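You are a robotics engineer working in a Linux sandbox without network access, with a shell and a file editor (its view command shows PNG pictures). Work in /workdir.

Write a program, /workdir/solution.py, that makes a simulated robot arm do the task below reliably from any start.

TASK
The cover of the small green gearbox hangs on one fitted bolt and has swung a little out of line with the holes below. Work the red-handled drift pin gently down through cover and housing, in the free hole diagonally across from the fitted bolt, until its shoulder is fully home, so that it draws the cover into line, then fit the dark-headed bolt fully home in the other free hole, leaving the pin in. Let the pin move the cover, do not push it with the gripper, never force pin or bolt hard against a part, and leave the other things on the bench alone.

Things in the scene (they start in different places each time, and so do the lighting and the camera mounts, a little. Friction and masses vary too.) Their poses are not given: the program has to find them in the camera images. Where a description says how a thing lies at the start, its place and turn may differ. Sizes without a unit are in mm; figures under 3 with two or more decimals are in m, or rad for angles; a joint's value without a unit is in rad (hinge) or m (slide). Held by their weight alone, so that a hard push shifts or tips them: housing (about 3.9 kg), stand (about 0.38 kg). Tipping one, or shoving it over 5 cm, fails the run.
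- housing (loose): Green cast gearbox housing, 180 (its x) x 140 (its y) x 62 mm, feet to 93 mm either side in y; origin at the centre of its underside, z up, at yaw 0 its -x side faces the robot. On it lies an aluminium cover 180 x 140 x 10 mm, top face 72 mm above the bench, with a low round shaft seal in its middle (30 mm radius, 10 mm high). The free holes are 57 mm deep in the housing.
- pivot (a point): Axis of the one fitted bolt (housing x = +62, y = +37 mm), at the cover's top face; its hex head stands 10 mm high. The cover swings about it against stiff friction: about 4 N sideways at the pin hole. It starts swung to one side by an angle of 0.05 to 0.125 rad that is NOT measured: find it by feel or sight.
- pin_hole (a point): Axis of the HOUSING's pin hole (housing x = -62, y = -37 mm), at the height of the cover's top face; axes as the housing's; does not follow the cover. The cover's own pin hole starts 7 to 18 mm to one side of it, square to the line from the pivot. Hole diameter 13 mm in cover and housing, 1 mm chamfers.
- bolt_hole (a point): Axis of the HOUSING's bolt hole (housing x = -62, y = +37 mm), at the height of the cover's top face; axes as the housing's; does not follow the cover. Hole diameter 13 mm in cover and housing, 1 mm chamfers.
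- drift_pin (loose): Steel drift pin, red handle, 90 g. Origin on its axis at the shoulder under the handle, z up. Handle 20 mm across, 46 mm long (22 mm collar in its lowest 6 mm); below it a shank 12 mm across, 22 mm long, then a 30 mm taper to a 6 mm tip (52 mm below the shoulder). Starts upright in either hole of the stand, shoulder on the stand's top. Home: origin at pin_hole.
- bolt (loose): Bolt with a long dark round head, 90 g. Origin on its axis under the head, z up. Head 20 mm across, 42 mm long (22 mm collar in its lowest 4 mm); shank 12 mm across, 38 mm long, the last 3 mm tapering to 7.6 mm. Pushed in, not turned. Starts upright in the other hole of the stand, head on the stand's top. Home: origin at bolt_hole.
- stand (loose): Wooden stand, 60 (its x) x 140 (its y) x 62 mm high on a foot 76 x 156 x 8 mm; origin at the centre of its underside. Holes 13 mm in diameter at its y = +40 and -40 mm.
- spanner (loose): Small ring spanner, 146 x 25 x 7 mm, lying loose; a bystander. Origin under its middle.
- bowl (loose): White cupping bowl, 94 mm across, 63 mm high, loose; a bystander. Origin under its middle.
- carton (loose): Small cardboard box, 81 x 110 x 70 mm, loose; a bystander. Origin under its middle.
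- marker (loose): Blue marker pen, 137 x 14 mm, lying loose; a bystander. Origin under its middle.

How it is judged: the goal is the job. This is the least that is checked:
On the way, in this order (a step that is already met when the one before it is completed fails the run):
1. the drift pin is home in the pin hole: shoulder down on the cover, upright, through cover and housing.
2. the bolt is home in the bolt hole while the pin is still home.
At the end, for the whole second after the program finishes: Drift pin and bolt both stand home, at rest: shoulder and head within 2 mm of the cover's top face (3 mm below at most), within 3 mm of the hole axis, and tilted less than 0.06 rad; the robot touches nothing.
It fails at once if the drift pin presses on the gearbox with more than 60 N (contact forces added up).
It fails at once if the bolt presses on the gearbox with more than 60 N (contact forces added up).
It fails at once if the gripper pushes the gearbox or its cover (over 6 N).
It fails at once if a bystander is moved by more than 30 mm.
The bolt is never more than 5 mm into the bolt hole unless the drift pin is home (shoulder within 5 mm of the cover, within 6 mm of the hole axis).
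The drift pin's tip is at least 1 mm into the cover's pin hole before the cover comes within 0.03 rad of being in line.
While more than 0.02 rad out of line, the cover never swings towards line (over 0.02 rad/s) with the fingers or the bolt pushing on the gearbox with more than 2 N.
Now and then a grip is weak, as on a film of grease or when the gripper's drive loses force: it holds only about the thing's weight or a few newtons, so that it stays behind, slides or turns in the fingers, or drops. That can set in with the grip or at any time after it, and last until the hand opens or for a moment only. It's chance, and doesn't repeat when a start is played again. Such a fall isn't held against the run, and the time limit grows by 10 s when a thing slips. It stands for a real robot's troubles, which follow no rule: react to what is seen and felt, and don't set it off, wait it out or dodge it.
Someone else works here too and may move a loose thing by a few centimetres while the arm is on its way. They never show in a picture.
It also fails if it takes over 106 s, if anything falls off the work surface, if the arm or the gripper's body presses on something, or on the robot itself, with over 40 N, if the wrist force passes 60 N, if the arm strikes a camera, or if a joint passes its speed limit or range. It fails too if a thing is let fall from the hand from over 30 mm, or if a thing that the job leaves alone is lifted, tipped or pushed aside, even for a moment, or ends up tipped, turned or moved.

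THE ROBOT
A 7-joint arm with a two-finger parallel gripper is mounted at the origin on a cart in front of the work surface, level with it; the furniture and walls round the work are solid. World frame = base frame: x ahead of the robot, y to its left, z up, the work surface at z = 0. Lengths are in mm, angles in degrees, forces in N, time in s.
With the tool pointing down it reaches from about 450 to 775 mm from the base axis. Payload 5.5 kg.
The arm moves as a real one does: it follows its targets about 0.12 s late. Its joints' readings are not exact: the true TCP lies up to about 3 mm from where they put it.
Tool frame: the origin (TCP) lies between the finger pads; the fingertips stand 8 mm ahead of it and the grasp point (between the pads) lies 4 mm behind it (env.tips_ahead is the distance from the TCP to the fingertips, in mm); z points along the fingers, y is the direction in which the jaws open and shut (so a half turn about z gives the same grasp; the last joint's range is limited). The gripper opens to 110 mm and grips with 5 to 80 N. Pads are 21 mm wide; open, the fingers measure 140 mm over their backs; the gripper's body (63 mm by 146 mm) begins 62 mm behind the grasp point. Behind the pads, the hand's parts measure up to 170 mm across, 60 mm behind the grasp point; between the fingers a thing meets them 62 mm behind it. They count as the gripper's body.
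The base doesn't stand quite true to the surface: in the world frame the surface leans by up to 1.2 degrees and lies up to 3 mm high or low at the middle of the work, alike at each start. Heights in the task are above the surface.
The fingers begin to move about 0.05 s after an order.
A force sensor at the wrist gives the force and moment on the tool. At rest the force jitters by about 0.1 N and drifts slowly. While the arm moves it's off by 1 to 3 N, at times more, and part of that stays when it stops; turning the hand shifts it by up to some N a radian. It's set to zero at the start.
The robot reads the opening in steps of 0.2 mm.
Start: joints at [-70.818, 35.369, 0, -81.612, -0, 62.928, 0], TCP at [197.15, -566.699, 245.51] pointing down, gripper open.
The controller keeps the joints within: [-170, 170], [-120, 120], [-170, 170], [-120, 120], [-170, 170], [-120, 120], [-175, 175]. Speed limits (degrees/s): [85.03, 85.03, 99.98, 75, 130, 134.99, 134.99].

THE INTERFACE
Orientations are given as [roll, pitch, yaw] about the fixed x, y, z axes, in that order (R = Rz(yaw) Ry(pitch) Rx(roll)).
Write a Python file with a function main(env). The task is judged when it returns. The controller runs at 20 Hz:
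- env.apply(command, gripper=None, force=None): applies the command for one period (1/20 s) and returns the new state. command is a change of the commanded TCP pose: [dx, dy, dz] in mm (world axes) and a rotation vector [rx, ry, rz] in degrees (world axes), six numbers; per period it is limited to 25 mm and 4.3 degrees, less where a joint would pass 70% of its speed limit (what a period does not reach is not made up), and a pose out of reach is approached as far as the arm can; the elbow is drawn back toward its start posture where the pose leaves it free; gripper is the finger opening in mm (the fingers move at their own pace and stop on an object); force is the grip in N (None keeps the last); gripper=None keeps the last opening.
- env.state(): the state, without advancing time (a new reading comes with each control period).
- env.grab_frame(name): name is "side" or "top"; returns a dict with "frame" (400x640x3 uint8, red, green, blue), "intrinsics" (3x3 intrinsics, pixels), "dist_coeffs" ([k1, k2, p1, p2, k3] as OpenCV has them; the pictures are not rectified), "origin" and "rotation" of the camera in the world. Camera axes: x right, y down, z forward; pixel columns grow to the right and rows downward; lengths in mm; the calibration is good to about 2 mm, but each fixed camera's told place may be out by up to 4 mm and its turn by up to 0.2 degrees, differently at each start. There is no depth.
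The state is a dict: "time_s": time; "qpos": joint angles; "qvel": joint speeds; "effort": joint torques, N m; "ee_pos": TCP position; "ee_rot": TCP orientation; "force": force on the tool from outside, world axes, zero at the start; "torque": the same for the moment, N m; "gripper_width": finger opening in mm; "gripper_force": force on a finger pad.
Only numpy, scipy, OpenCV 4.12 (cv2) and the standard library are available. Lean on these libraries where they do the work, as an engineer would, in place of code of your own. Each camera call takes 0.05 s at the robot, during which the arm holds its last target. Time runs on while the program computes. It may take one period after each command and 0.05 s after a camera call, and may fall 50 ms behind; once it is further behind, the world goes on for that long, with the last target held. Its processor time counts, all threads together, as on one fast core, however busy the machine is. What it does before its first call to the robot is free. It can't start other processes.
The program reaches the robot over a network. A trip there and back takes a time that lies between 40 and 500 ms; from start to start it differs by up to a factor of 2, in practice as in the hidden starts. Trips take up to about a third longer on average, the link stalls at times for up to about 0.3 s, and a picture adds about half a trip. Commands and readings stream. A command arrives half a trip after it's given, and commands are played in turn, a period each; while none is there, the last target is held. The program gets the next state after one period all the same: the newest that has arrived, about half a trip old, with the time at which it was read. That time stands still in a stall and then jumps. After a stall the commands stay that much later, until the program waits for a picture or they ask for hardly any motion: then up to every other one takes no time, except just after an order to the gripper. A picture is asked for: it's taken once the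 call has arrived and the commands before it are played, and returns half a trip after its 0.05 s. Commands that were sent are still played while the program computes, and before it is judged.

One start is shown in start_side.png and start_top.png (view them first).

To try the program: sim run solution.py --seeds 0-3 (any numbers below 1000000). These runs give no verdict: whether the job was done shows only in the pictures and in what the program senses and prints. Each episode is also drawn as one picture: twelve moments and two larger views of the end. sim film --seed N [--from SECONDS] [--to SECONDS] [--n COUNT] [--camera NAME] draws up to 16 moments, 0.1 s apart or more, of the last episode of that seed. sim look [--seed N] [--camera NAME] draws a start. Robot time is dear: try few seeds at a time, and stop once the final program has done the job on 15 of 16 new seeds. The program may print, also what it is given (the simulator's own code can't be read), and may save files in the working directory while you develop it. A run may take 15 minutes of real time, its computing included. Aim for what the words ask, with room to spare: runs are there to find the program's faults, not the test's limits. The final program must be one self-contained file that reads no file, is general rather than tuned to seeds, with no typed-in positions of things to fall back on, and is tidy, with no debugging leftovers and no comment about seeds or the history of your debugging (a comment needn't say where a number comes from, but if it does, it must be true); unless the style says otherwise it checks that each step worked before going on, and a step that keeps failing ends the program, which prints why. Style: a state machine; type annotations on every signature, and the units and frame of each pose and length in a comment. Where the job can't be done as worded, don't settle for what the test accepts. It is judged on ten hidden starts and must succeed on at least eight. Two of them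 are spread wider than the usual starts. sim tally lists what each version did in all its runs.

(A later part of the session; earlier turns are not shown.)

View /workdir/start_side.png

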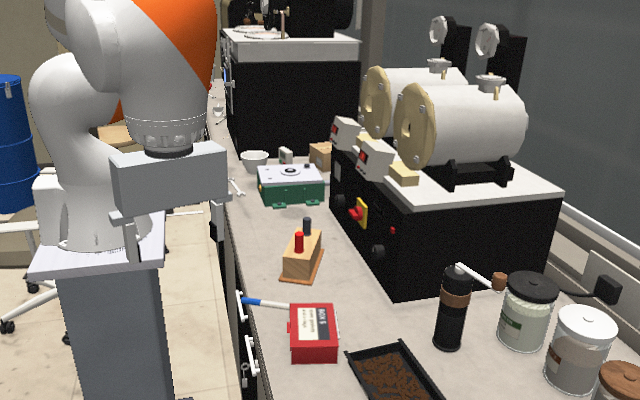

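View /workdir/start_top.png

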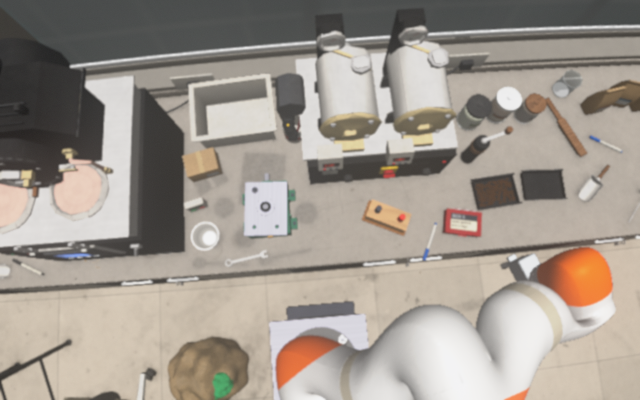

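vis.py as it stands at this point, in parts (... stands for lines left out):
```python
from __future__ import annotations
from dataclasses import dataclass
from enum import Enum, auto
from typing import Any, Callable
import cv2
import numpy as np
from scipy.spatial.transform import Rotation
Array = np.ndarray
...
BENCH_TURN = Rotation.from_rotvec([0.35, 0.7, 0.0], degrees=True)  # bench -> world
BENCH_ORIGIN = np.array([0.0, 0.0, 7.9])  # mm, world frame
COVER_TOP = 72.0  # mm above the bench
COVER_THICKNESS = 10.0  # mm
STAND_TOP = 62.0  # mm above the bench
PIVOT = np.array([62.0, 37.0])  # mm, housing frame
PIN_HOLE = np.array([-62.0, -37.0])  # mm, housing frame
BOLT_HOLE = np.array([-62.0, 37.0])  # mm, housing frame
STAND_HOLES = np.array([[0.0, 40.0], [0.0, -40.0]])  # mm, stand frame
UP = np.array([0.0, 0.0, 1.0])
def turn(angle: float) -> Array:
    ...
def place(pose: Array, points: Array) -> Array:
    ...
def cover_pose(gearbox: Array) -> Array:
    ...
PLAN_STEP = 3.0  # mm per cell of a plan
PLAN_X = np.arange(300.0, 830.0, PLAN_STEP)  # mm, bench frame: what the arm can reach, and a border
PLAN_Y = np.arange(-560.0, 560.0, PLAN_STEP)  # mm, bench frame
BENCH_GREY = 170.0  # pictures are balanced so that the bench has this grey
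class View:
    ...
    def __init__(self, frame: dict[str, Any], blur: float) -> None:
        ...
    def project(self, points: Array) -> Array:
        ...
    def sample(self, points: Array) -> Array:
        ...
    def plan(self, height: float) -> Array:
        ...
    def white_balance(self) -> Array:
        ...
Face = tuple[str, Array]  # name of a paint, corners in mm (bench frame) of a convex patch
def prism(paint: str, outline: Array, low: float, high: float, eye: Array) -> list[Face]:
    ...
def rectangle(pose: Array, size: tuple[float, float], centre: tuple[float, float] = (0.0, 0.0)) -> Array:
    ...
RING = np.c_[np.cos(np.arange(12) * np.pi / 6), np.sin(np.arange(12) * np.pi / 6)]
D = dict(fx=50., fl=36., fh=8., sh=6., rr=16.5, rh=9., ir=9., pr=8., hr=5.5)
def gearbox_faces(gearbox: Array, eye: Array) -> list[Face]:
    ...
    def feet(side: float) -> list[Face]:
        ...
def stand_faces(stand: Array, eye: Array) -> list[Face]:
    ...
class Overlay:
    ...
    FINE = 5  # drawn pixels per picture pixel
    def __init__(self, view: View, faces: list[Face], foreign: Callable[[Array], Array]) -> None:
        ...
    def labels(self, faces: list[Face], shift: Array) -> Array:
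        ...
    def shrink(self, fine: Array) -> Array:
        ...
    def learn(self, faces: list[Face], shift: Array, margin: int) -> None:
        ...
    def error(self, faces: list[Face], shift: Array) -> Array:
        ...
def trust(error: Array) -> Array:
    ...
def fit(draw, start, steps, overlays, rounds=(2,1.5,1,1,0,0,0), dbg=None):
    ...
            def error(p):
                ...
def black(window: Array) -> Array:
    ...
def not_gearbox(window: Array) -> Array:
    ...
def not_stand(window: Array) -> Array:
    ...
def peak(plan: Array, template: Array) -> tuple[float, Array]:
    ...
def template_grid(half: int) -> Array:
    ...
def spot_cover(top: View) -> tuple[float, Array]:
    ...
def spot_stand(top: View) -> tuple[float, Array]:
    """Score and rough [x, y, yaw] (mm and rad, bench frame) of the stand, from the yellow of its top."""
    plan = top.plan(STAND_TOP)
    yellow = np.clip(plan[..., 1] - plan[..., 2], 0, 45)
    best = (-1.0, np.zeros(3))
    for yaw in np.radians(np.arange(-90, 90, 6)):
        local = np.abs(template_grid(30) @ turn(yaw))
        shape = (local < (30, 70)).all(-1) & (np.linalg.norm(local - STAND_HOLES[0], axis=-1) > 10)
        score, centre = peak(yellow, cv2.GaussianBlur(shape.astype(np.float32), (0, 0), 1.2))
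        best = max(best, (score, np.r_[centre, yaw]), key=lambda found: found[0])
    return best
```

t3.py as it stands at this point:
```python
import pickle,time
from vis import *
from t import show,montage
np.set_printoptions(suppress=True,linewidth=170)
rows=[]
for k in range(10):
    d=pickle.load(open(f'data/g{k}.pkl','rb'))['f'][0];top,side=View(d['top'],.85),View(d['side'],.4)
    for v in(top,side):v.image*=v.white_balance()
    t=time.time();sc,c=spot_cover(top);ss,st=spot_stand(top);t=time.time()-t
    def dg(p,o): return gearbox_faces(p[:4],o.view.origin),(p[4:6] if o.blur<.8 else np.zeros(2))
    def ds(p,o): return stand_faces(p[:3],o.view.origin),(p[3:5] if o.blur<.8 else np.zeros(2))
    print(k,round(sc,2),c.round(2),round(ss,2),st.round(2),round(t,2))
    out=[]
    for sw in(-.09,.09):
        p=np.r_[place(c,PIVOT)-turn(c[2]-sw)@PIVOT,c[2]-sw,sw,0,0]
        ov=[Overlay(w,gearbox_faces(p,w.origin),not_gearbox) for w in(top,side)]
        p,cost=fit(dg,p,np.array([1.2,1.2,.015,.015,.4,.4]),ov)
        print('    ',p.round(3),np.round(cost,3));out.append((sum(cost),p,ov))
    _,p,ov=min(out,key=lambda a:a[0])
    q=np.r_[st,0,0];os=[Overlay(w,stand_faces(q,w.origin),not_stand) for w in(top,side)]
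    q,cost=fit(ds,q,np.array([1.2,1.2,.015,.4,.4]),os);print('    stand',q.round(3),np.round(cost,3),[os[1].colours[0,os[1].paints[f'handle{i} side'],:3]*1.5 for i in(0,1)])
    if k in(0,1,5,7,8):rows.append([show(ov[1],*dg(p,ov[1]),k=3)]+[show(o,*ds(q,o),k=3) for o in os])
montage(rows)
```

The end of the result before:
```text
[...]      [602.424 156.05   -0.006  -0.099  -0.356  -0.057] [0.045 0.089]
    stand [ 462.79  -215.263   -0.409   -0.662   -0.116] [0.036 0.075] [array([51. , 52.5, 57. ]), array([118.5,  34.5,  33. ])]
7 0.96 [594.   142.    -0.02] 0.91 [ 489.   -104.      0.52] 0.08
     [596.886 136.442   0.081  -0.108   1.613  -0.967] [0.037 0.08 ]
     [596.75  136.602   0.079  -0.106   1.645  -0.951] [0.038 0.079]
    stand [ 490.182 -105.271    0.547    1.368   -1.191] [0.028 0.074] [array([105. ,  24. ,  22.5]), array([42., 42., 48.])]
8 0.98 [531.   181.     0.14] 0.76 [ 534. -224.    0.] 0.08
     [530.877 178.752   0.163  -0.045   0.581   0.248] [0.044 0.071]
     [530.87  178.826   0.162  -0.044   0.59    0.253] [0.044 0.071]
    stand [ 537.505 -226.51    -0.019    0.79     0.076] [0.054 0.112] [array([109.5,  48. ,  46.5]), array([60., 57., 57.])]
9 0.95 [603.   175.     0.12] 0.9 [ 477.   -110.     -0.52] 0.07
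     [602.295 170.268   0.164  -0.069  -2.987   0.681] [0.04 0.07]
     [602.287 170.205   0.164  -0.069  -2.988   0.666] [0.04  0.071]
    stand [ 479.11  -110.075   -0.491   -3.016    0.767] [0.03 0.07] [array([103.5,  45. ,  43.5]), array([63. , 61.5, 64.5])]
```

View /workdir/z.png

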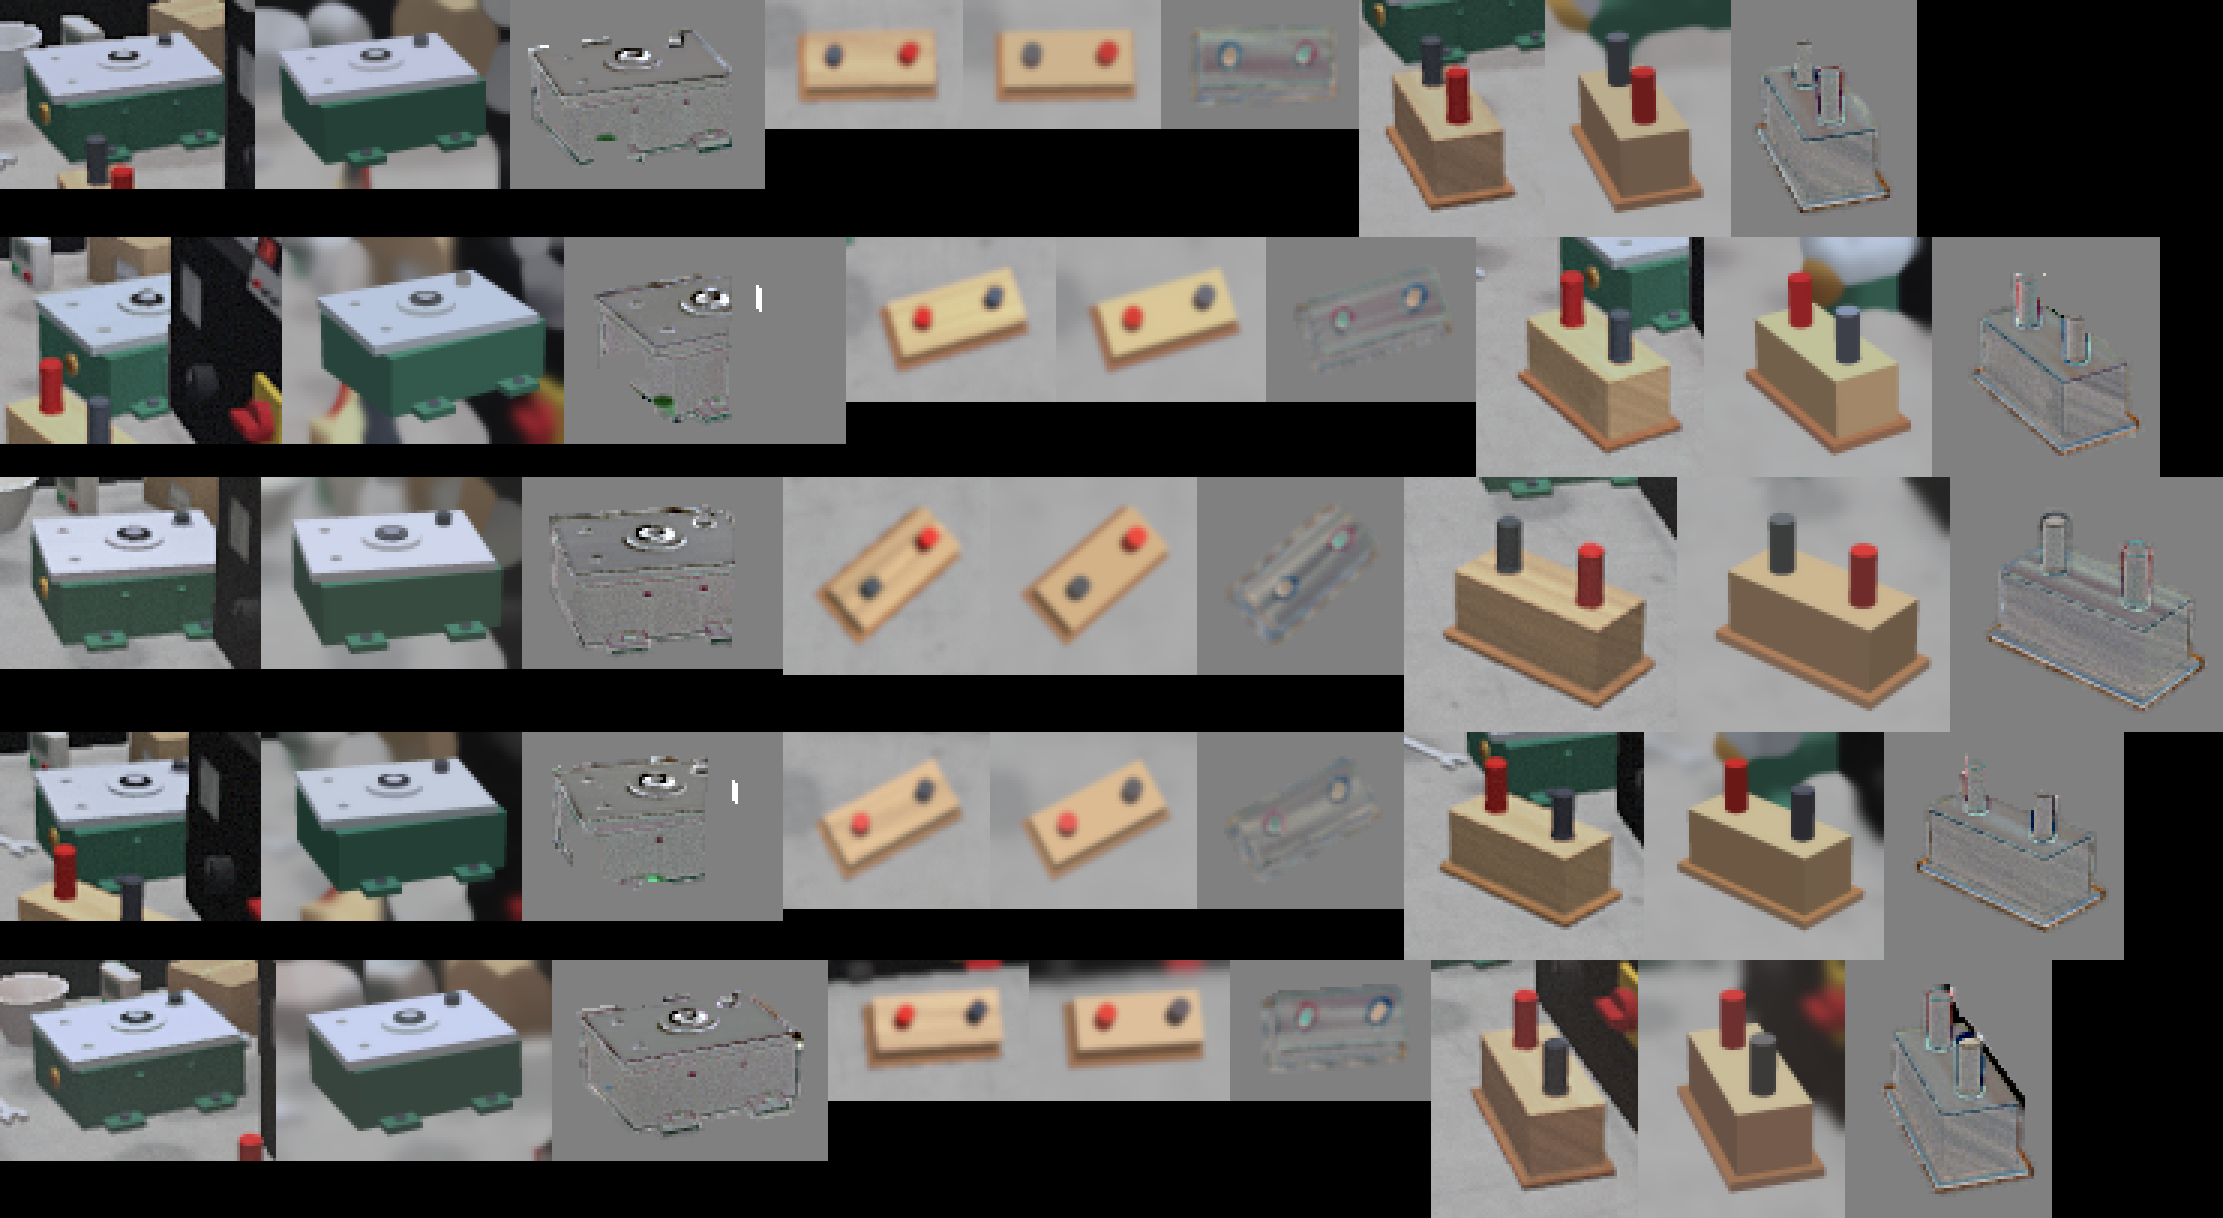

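```bash
cd /workdir; python3 - <<'E'
s=open('vis.py').read()
s=s.replace("yellow = np.clip(plan[..., 1] - plan[..., 2], 0, 45)","yellow = np.clip(plan[..., 1] - plan[..., 2], 0, 40) + 8 * (np.indices(plan.shape[:2]).sum(0) % 2).astype(np.float32)")
open('vis.py','w').write(s)
E
cat > harness.py <<'E'


# ---- development harness (not part of the solution)
import pickle as _pk, os as _os, time as _tm
_main = main
class _Env:
    def __init__(s, env): s.e=env; s.tips_ahead=env.tips_ahead; s.log=[]; s.frames=[]; s.P=env.state()['ee_pos'].copy(); s.g=(110,0); s.id=str(_tm.time_ns())[-10:-2]; s.saved=0
    def state(s): return s.e.state()
    def save(s): _pk.dump(dict(log=np.array(s.log),frames=s.frames),open(f'/workdir/runs/{s.id}.pkl','wb'))
    def grab_frame(s,n):
        f=s.e.grab_frame(n); s.frames.append((s.e.state()['time_s'],n,dict(f),dict(s.e.state()))); return f
    def apply(s,c,gripper=None,force=None):
        s.P=s.P+np.array(c[:3]); s.g=(s.g[0] if gripper is None else gripper, s.g[1] if force is None else force)
        t=s.e.apply(c,gripper,force)
        s.log.append(np.r_[t['time_s'],s.P,t['ee_pos'],t['force'],t['torque'],s.g,t['gripper_width'],t['gripper_force'],t['qpos']]); return t
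def main(env):
    e=_Env(env); print('run id',e.id)
    try: _main(e)
    finally: e.save()
E
mkdir -p runs; cat > exp.py <<'E'

def main(env):
    np.set_printoptions(suppress=True,linewidth=170,precision=2)
    top,side=View(env.grab_frame('top'),.85),View(env.grab_frame('side'),.4)
    for v in(top,side):v.image*=v.white_balance()
    sc,c=spot_cover(top);ss,st=spot_stand(top)
    def dg(p,o): return gearbox_faces(p[:4],o.view.origin),(p[4:6] if o.blur<.8 else np.zeros(2))
    def ds(p,o): return stand_faces(p[:3],o.view.origin),(p[3:5] if o.blur<.8 else np.zeros(2))
    p=np.r_[c,0,0,0]
    g,_=fit(dg,p,np.array([1.2,1.2,.015,.015,.4,.4]),[Overlay(w,gearbox_faces(p,w.origin),not_gearbox) for w in(top,side)],(2,2,1.5,1,1,0,0,0))
    q=np.r_[st,0,0];os=[Overlay(w,stand_faces(q,w.origin),not_stand) for w in(top,side)]
    st,cost=fit(ds,q,np.array([1.2,1.2,.015,.4,.4]),os)
    i=np.argmax([os[1].colours[0,os[1].paints[f'handle{i} side'],0] for i in(0,1)])
    print(g,st,i)
    s=env.state();P=BENCH_TURN.inv().apply(s['ee_pos']-BENCH_ORIGIN);Q=BENCH_TURN.inv()*Rotation.from_euler('xyz',s['ee_rot'],degrees=True)
    def step(p,q=None,g=None,f=None):
        nonlocal P,Q,s
        q=Q if q is None else q
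        s=env.apply(np.r_[BENCH_TURN.apply(p-P),BENCH_TURN.apply((q*Q.inv()).as_rotvec(degrees=True))],g,f);P=np.array(p);Q=q
    def move(p,q=None,v=250,g=None):
        p=np.array(p,float);q=Q if q is None else q;p0,q0=P,Q;rv=(q*q0.inv()).as_rotvec()
        d=np.linalg.norm(p-p0);n=int(20*max(1.5*d/v,np.sqrt(6*d/1000),1.5*np.degrees(np.linalg.norm(rv))/60))+1
        for i in range(1,n+1):
            t=i/n;t=t*t*(3-2*t);step(p0+t*(p-p0),Rotation.from_rotvec(rv*t)*q0,g)
    def hold(n,g=None,f=None):
        for i in range(n):step(P,Q,g,f)
    def mark(n): print(n,round(s['time_s'],2),P,s['force'],s['gripper_width'],s['gripper_force'])
    D_=Rotation.from_euler('y',-12,degrees=True)*Rotation.from_euler('xyz',[180,0,180],degrees=True)
    h=place(st,STAND_HOLES[i]);H=27
    move([*h,150],D_,g=44);hold(6);env.grab_frame('side');env.grab_frame('top')
    move([*h,62+H]);hold(10);mark('close');env.grab_frame('side')
    for w in np.arange(40,16,-.5):step(P,g=w,f=20)
    hold(10,0,20);mark('closed');env.grab_frame('side')
    move(P+[0,0,62],v=100);hold(8);mark('lifted');env.grab_frame('side')
    move(P+[0,0,45]);ch=place(cover_pose(g),PIN_HOLE);hh=place(g,PIN_HOLE)
    move([*ch,P[2]]);hold(6);env.grab_frame('side');env.grab_frame('top')
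    move([*ch,72+52+H+12]);hold(8);env.grab_frame('side');mark('hover')
    move(P+[-14,0,-8]);hold(8);f0=s['force'].copy();mark('touch')
    while s['force'][2]-f0[2]<3 and P[2]>140: step(P-[0,0,.15])
    mark('touched');hold(8);z=P[2]
    for k in range(30):
        if s['force'][2]<30: step(P-[0,0,.1])
    hold(6);mark('pushed');env.grab_frame('side');move(P+[0,0,7]);move([*ch,P[2]]);hold(6);f0=s['force'].copy();mark('enter')
    while s['force'][2]-f0[2]<4 and P[2]>130: step(P-[0,0,.2])
    mark('bottom');hold(6);move(P+[0,0,2.5]);hold(6,0,50);mark('drag');move([*hh,P[2]],v=10);hold(8,0,20);mark('dragged');env.grab_frame('side')
    while s['force'][2]-f0[2]<12 and P[2]>90: step(P-[0,0,.3])
    mark('down');hold(8);env.grab_frame('side');hold(10,44);move(P+[0,0,60]);hold(6);env.grab_frame('side');move([450,-150,200]);hold(6);env.grab_frame('side');env.grab_frame('top')
E
cat vis.py exp.py harness.py > dev.py; sim run dev.py --seeds 8
cat > plot.py <<'E'
import pickle,sys,cv2,numpy as np,glob,os
rid=sys.argv[1];L=pickle.load(open(glob.glob(f'runs/{rid}*')[0],'rb'))['log']
t0,t1=(float(sys.argv[2]),float(sys.argv[3])) if len(sys.argv)>2 else (0,L[-1,0])
L=L[(L[:,0]>=t0)&(L[:,0]<=t1)];W=1700;H=200
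P=[('x',L[:,[1,4]]),('y',L[:,[2,5]]),('z',L[:,[3,6]]),('F xyz=rgb',L[:,7:10]),('T',L[:,10:13]),('w cmd,w,gf',np.c_[np.clip(L[:,[13,15]],0,50),L[:,16]])]
im=np.full((H*len(P)+20,W,3),255,np.uint8);X=lambda t:(60+(t-t0)/(t1-t0)*(W-70))
for t in np.arange(np.ceil(t0),t1,1 if t1-t0<45 else 2):
    cv2.line(im,(int(X(t)),0),(int(X(t)),H*len(P)),(225,)*3);cv2.putText(im,f'{t:.0f}',(int(X(t))-6,H*len(P)+14),0,.45,0)
for i,(n,Y) in enumerate(P):
    lo,hi=Y.min(),Y.max()+1e-6;f=lambda y:i*H+H-10-(y-lo)/(hi-lo)*(H-20)
    for v in np.linspace(lo,hi,5): cv2.line(im,(60,int(f(v))),(W,int(f(v))),(225,)*3);cv2.putText(im,f'{v:.2f}',(0,int(f(v))+4),0,.42,0)
    cv2.putText(im,n,(70,i*H+20),0,.6,0)
    for j in range(Y.shape[1]): cv2.polylines(im,[np.c_[X(L[:,0]),f(Y[:,j])].astype(np.int32)],False,[(0,0,255),(0,150,0),(255,0,0)][j],1,cv2.LINE_AA)
cv2.imwrite('p.png',im)
E
cat > frames.py <<'E'
import pickle,sys,glob,cv2,numpy as np
from scipy.spatial.transform import Rotation as R
F=pickle.load(open(glob.glob(f'runs/{sys.argv[1]}*')[0],'rb'))['frames'];T=[]
a,b=(float(sys.argv[2]),float(sys.argv[3])) if len(sys.argv)>2 else (1,999)
for t,n,f,s in F:
    if not a<=t<=b: continue
    Q=(s['ee_pos']-[0,0,35]-f['origin'])@R.from_euler('xyz',f['rotation'],degrees=True).as_matrix()
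    u,v=cv2.projectPoints(Q[None],np.zeros(3),np.zeros(3),f['intrinsics'],f['dist_coeffs'])[0].ravel()
    im=cv2.resize(f['frame'][60:330,170:440],(450,450)) if n=='top' else cv2.resize(cv2.getRectSubPix(f['frame'],(90,90),(int(u)+.5,int(v)+.5)),None,fx=5,fy=5,interpolation=cv2.INTER_NEAREST)
    im=im[...,::-1].copy();cv2.putText(im,f'{t:.1f}',(5,20),0,.7,(0,255,255),2);T.append(im)
T=T[:16]
while len(T)%4:T.append(T[0]*0)
cv2.imwrite('z.png',np.vstack([np.hstack(T[i:i+4]) for i in range(0,len(T),4)]))
E
id=$(ls -t runs|head -1); python3 plot.py $id; python3 frames.py $id
```

View /workdir/z.png

View /workdir/p.png

```text
seed 8: ran (32.17 s, 0.74 s of it while the program computed)
  peaks (forces smoothed over 0.04 s; joint_speed as a share of its limit): {'wrist_N': 35.2, 'joint_speed': 0.4}; upsets: ['housing was moved 16 mm at 15.6 s']
  printed:
    run id 97527537
    [530.87 178.78   0.16  -0.04   0.6    0.25] [ 537.5  -226.52   -0.02    0.79    0.07] 0
    close 6.52 [ 538.26 -186.53   89.  ] [3.67 0.26 0.52] 44.044 0.0
    closed 9.68 [ 538.26 -186.53   89.  ] [3.69 1.96 1.66] 19.602 19.98756853958632
    lifted 11.32 [ 538.26 -186.53  151.  ] [ 3.56  0.56 -0.87] 19.602 19.98127535012813
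    hover 15.99 [471.65 137.24 163.  ] [ 3.62  0.32 -0.51] 19.602 19.981291876984386
    touch 16.98 [457.65 137.24 155.  ] [ 3.46  0.21 -0.41] 19.602 19.981407272415144
    touched 18.74 [457.65 137.24 149.75] [3.22 0.32 2.68] 19.602 19.986820324264674
    pushed 20.21 [457.65 137.24 148.15] [ 2.62  0.02 35.13] 19.602 20.00771424123741
    enter 21.38 [471.65 137.24 155.15] [ 4.07  0.54 -0.74] 19.602 19.998786928335903
    bottom 22.79 [471.65 137.24 149.55] [ 3.25 -0.23  4.46] 19.602 20.00030579729355
    drag 23.51 [471.65 137.24 152.05] [ 3.5   0.2  -0.41] 19.118 49.99855523621591
    dragged 24.93 [475.67 132.25 152.05] [ 3.23  0.05 -0.72] 19.602 19.999997765495294
    down 25.82 [475.67 132.25 148.45] [ 3.09 -0.19 11.95] 19.602 20.002842188587238
seed 8 drawn, picture: /workdir/pics/film_13_8.png
1 run
```

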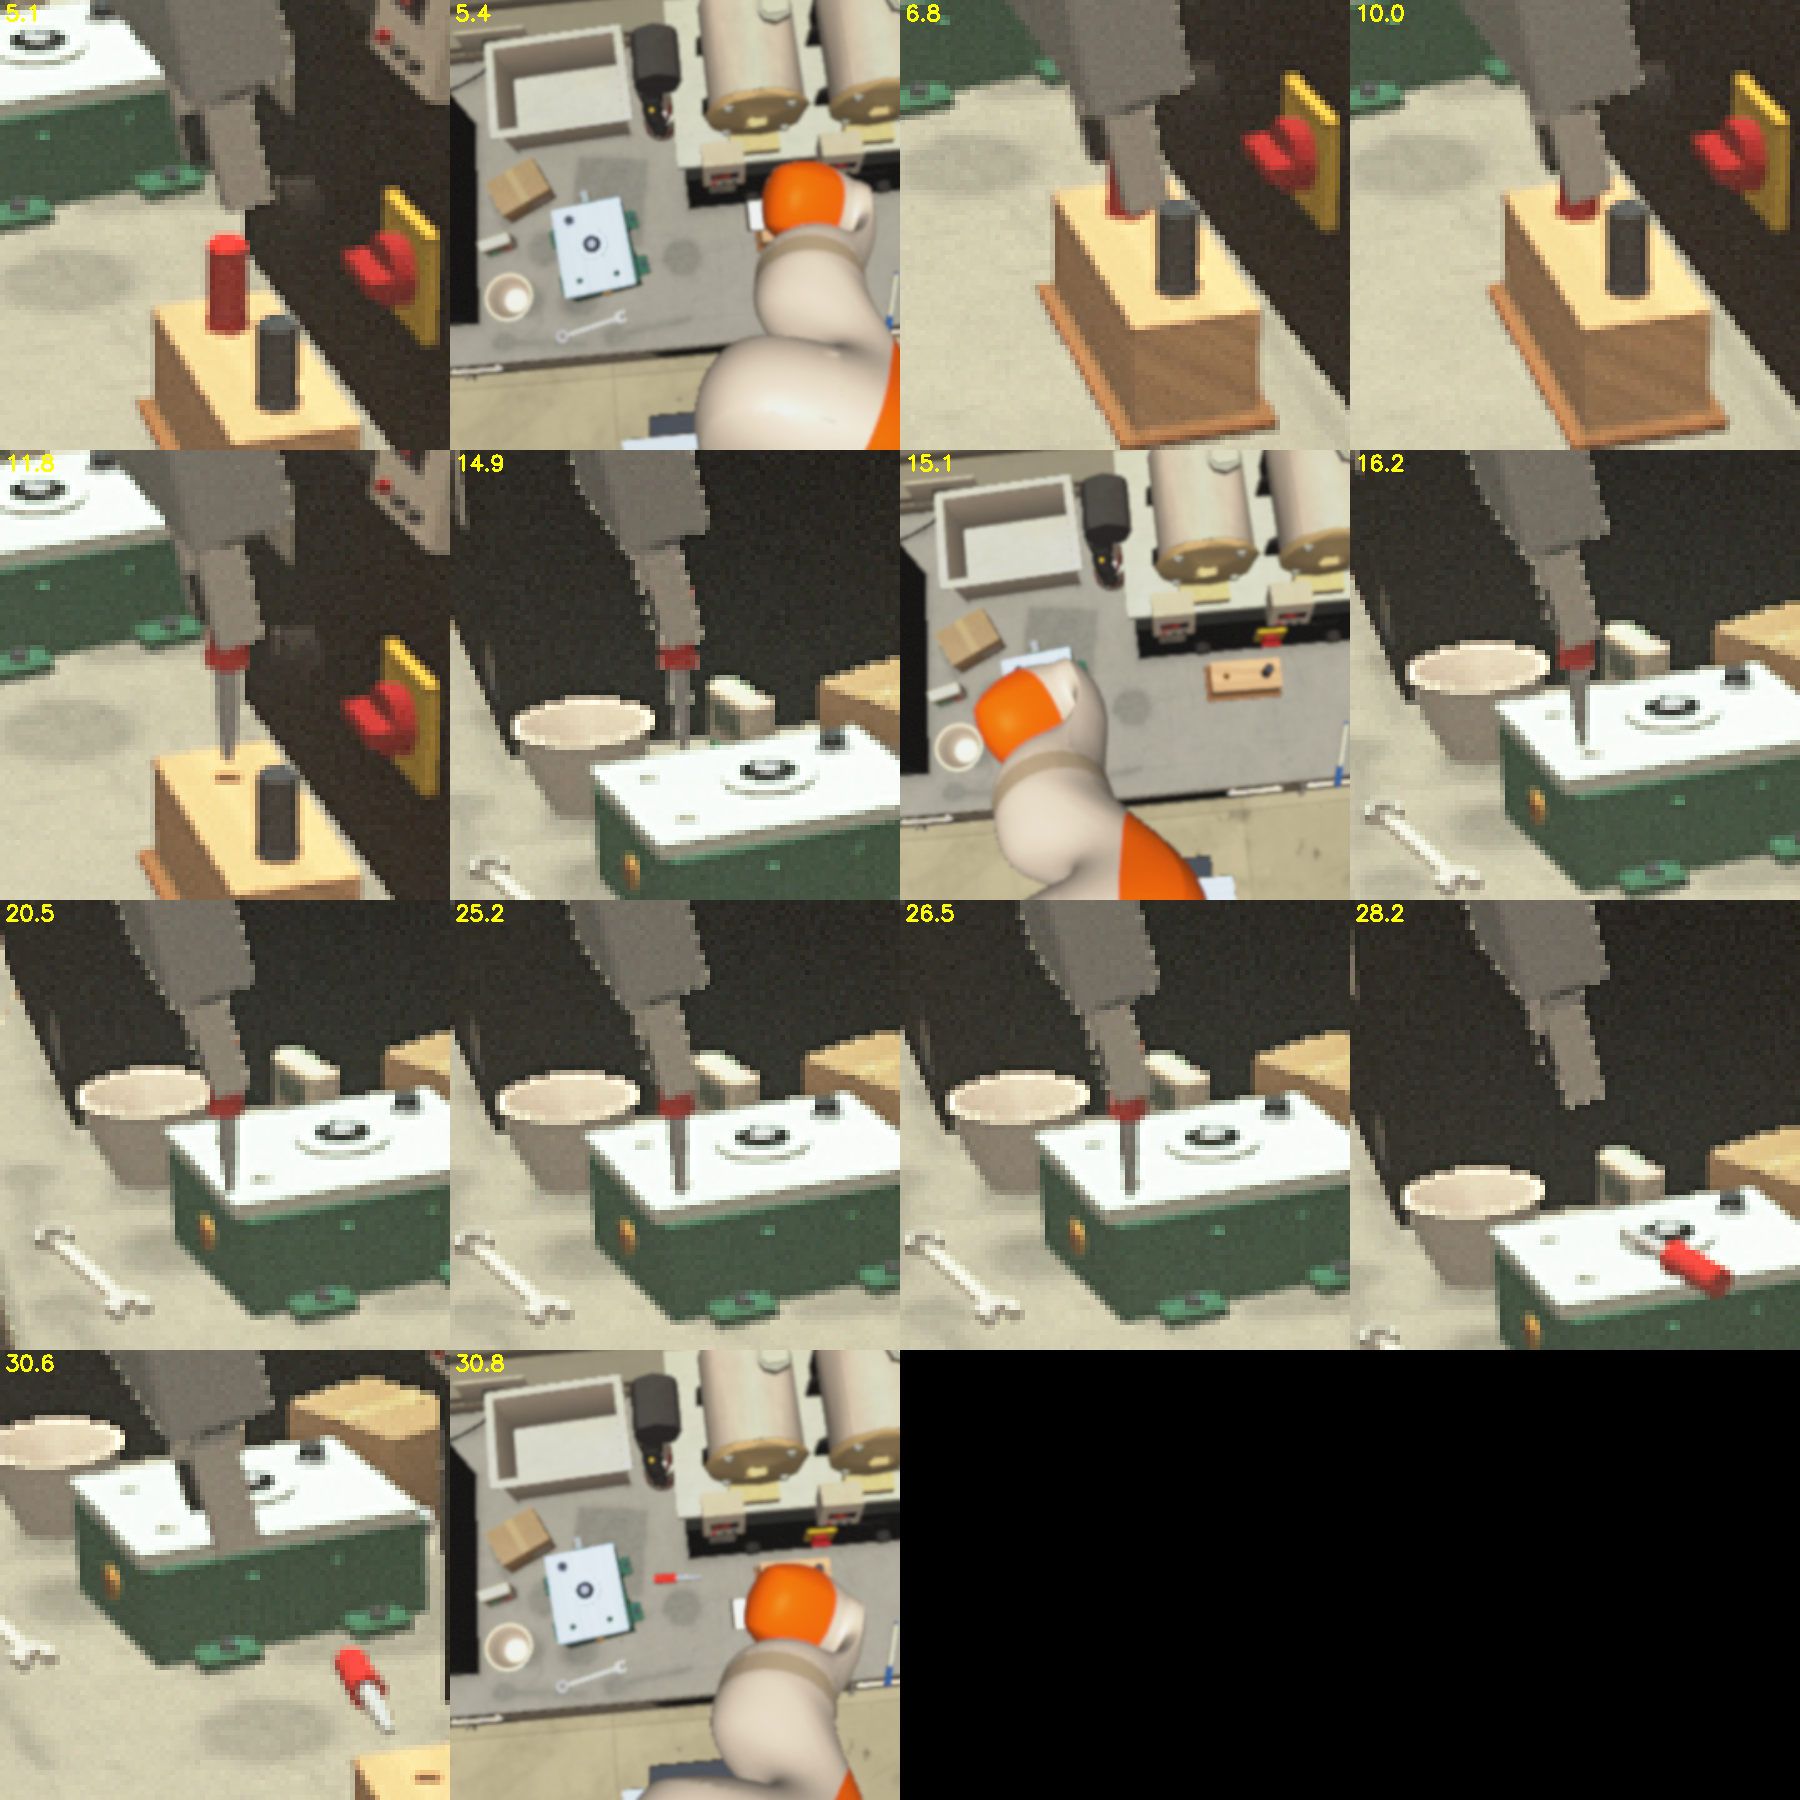

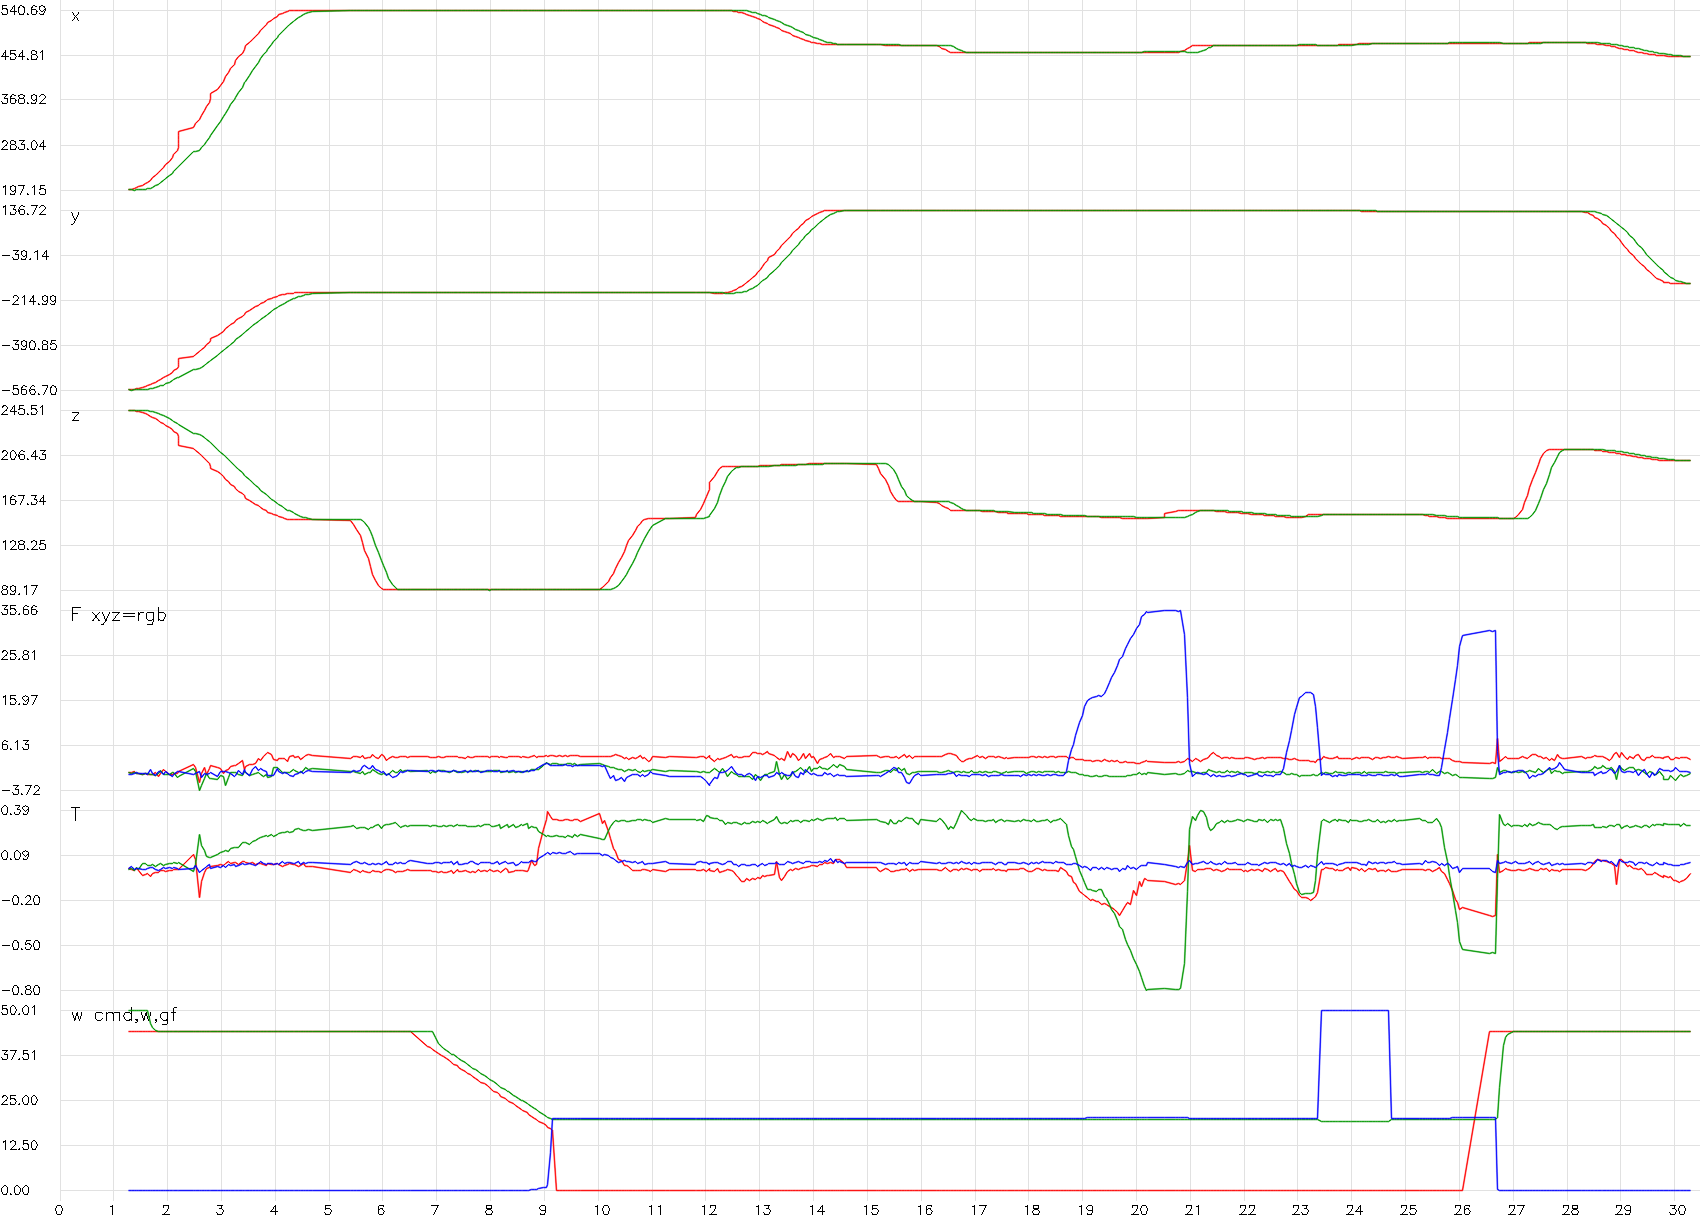

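```bash
cd /workdir; python3 - <<'E'
import pickle,numpy as np
np.set_printoptions(suppress=True,linewidth=170,precision=2)
d=pickle.load(open('runs/97527537.pkl','rb'));L=d['log']
for n in('side','top'):
    F=[f for f in d['frames'] if f[1]==n];a=F[0][2]['frame'].astype(float);m=a.mean(-1)>80
    print(n,[np.median((f[2]['frame']/(a+1e-3))[m]).round(3) for f in F])
print(L[(L[:,0]>8.3)&(L[:,0]<9.5)][:,[0,7,8,9,10,11,13,15,16]])
print(L[(L[:,0]>22.5)&(L[:,0]<23.3)][:,[0,3,6,7,8,9]])
print(L[(L[:,0]>14.1)&(L[:,0]<16)][:,[0,1,2,3,4,5,6]])
print(L[:,17:].min(0),L[:,17:].max(0))
E
python3 plot.py 9752 6 12
```

```text
side [np.float64(1.0), np.float64(1.0), np.float64(1.0), np.float64(1.0), np.float64(1.0), np.float64(1.0), np.float64(1.0), np.float64(1.0), np.float64(1.0), np.float64(1.0), np.float64(1.0), np.float64(1.0)]
top [np.float64(1.0), np.float64(0.962), np.float64(0.994), np.float64(0.99)]
[[ 8.32  3.49  0.44  0.47 -0.    0.29 25.   27.35  0.  ]
 [ 8.34  3.63  0.1   0.27 -0.02  0.28 24.5  27.35  0.  ]
 [ 8.43  3.56  0.41  0.52 -0.01  0.3  24.   26.38  0.  ]
 [ 8.47  3.56  0.15  0.43 -0.01  0.28 23.5  25.89  0.  ]
 [ 8.53  3.65  0.41  0.32 -0.    0.28 23.   25.41  0.  ]
 [ 8.57  3.38  0.16  0.31 -0.01  0.3  22.5  24.93  0.  ]
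 [ 8.59  3.55  0.34  0.13 -0.01  0.29 22.   24.93  0.  ]
 [ 8.68  3.47  0.3   0.58 -0.02  0.3  21.5  23.96  0.  ]
 [ 8.71  3.5   0.38  0.36 -0.    0.27 21.   23.72  0.  ]
 [ 8.76  3.58  0.79  0.46  0.06  0.28 20.5  23.23  0.15]
 [ 8.81  3.72  0.75  0.49  0.02  0.28 20.   22.75  0.11]
 [ 8.86  3.4   0.66  0.9   0.03  0.28 19.5  22.26  0.12]
 [ 8.89  3.53  0.87  1.1   0.14  0.25 19.   21.78  0.34]
 [ 8.97  3.68  1.55  1.8   0.26  0.23 18.5  21.05  0.67]
 [ 9.03  3.75  2.2   2.04  0.33  0.22 18.   20.33  0.82]
 [ 9.06  3.54  2.13  2.1   0.38  0.22 17.5  20.09  1.62]
 [ 9.11  3.79  1.92  1.69  0.35  0.22 17.   19.84 10.32]
 [ 9.16  3.74  1.97  1.73  0.33  0.22 16.5  19.6  20.  ]
 [ 9.23  3.62  1.99  1.64  0.33  0.22  0.   19.6  19.99]
 [ 9.28  3.73  1.95  1.64  0.33  0.22  0.   19.6  19.99]
 [ 9.33  3.57  1.92  1.67  0.32  0.22  0.   19.6  19.99]
 [ 9.38  3.77  1.84  1.86  0.33  0.21  0.   19.6  19.99]
 [ 9.43  3.61  2.02  1.55  0.33  0.22  0.   19.6  19.99]
 [ 9.48  3.79  2.03  1.62  0.33  0.22  0.   19.6  19.99]]
[[ 22.54 153.52 154.57   3.36   0.29  -0.8 ]
 [ 22.57 153.32 154.45   3.36   0.07  -0.37]
 [ 22.62 153.12 154.28   3.32   0.09  -0.25]
 [ 22.67 152.92 154.08   3.48   0.4   -0.41]
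 [ 22.73 152.72 153.82   3.12   0.11   1.07]
 [ 22.79 152.52 153.65   3.25  -0.23   4.46]
 [ 22.84 152.52 153.53   3.05  -0.37   7.09]
 [ 22.88 152.52 153.42   2.94  -0.15   9.33]
 [ 22.94 152.52 153.28   3.08  -0.23  12.72]
 [ 22.98 152.52 153.19   2.95  -0.38  14.26]
 [ 23.03 152.52 153.07   2.7   -0.68  16.57]
 [ 23.07 152.52 153.04   2.63  -0.57  16.81]
 [ 23.14 153.16 153.01   2.7   -0.47  17.59]
 [ 23.19 154.37 153.     2.67  -0.62  17.57]
 [ 23.24 155.02 153.     2.48  -0.51  17.72]
 [ 23.29 155.02 153.     2.54  -0.36  17.26]]
[[ 14.12 475.87 126.99 198.88 483.95  88.39 198.52]
 [ 14.17 475.08 130.86 198.92 482.18  96.89 198.6 ]
 [ 14.21 474.49 133.71 198.94 480.82 103.45 198.65]
 [ 14.26 474.13 135.46 198.96 479.32 110.64 198.71]
 [ 14.32 474.01 136.06 198.96 477.78 118.01 198.78]
 [ 14.37 474.01 136.06 198.96 476.65 123.39 198.83]
 [ 14.4  474.01 136.06 198.96 476.01 126.46 198.85]
 [ 14.45 474.01 136.06 198.96 475.21 130.25 198.88]
 [ 14.47 474.01 136.06 198.96 474.9  131.76 198.9 ]
 [ 14.57 474.01 136.06 198.96 474.2  135.05 198.92]
 [ 14.62 474.01 136.06 198.96 474.06 135.67 198.93]
 [ 15.18 474.   136.06 197.83 473.98 136.05 198.93]
 [ 15.21 473.96 136.08 194.8  473.98 136.04 198.93]
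 [ 15.25 473.91 136.11 190.41 473.99 136.05 198.94]
 [ 15.34 473.84 136.14 185.2  474.01 136.06 198.7 ]
 [ 15.38 473.78 136.17 179.72 474.03 136.07 198.04]
 [ 15.43 473.71 136.2  174.52 474.04 136.08 196.77]
 [ 15.48 473.66 136.23 170.13 474.05 136.11 193.9 ]
 [ 15.54 473.62 136.25 167.1  473.99 136.14 189.31]
 [ 15.58 473.61 136.26 165.96 473.92 136.15 185.35]
 [ 15.64 473.61 136.26 165.96 473.8  136.17 179.48]
 [ 15.68 473.61 136.26 165.96 473.76 136.21 175.49]
 [ 15.73 473.61 136.26 165.96 473.64 136.2  171.4 ]
 [ 15.78 473.61 136.26 165.96 473.55 136.21 169.  ]
 [ 15.84 473.61 136.26 165.96 473.48 136.21 166.88]
 [ 15.88 473.61 136.26 165.96 473.5  136.23 166.36]
 [ 15.94 473.61 136.26 165.96 473.54 136.23 166.07]
 [ 15.99 473.61 136.26 165.96 473.56 136.25 165.99]]
[ -70.82   17.9    -1.84 -117.3    -7.23   26.9   -27.45] [ 19.31  41.59  14.85 -81.61   8.41  62.93  24.45]
```

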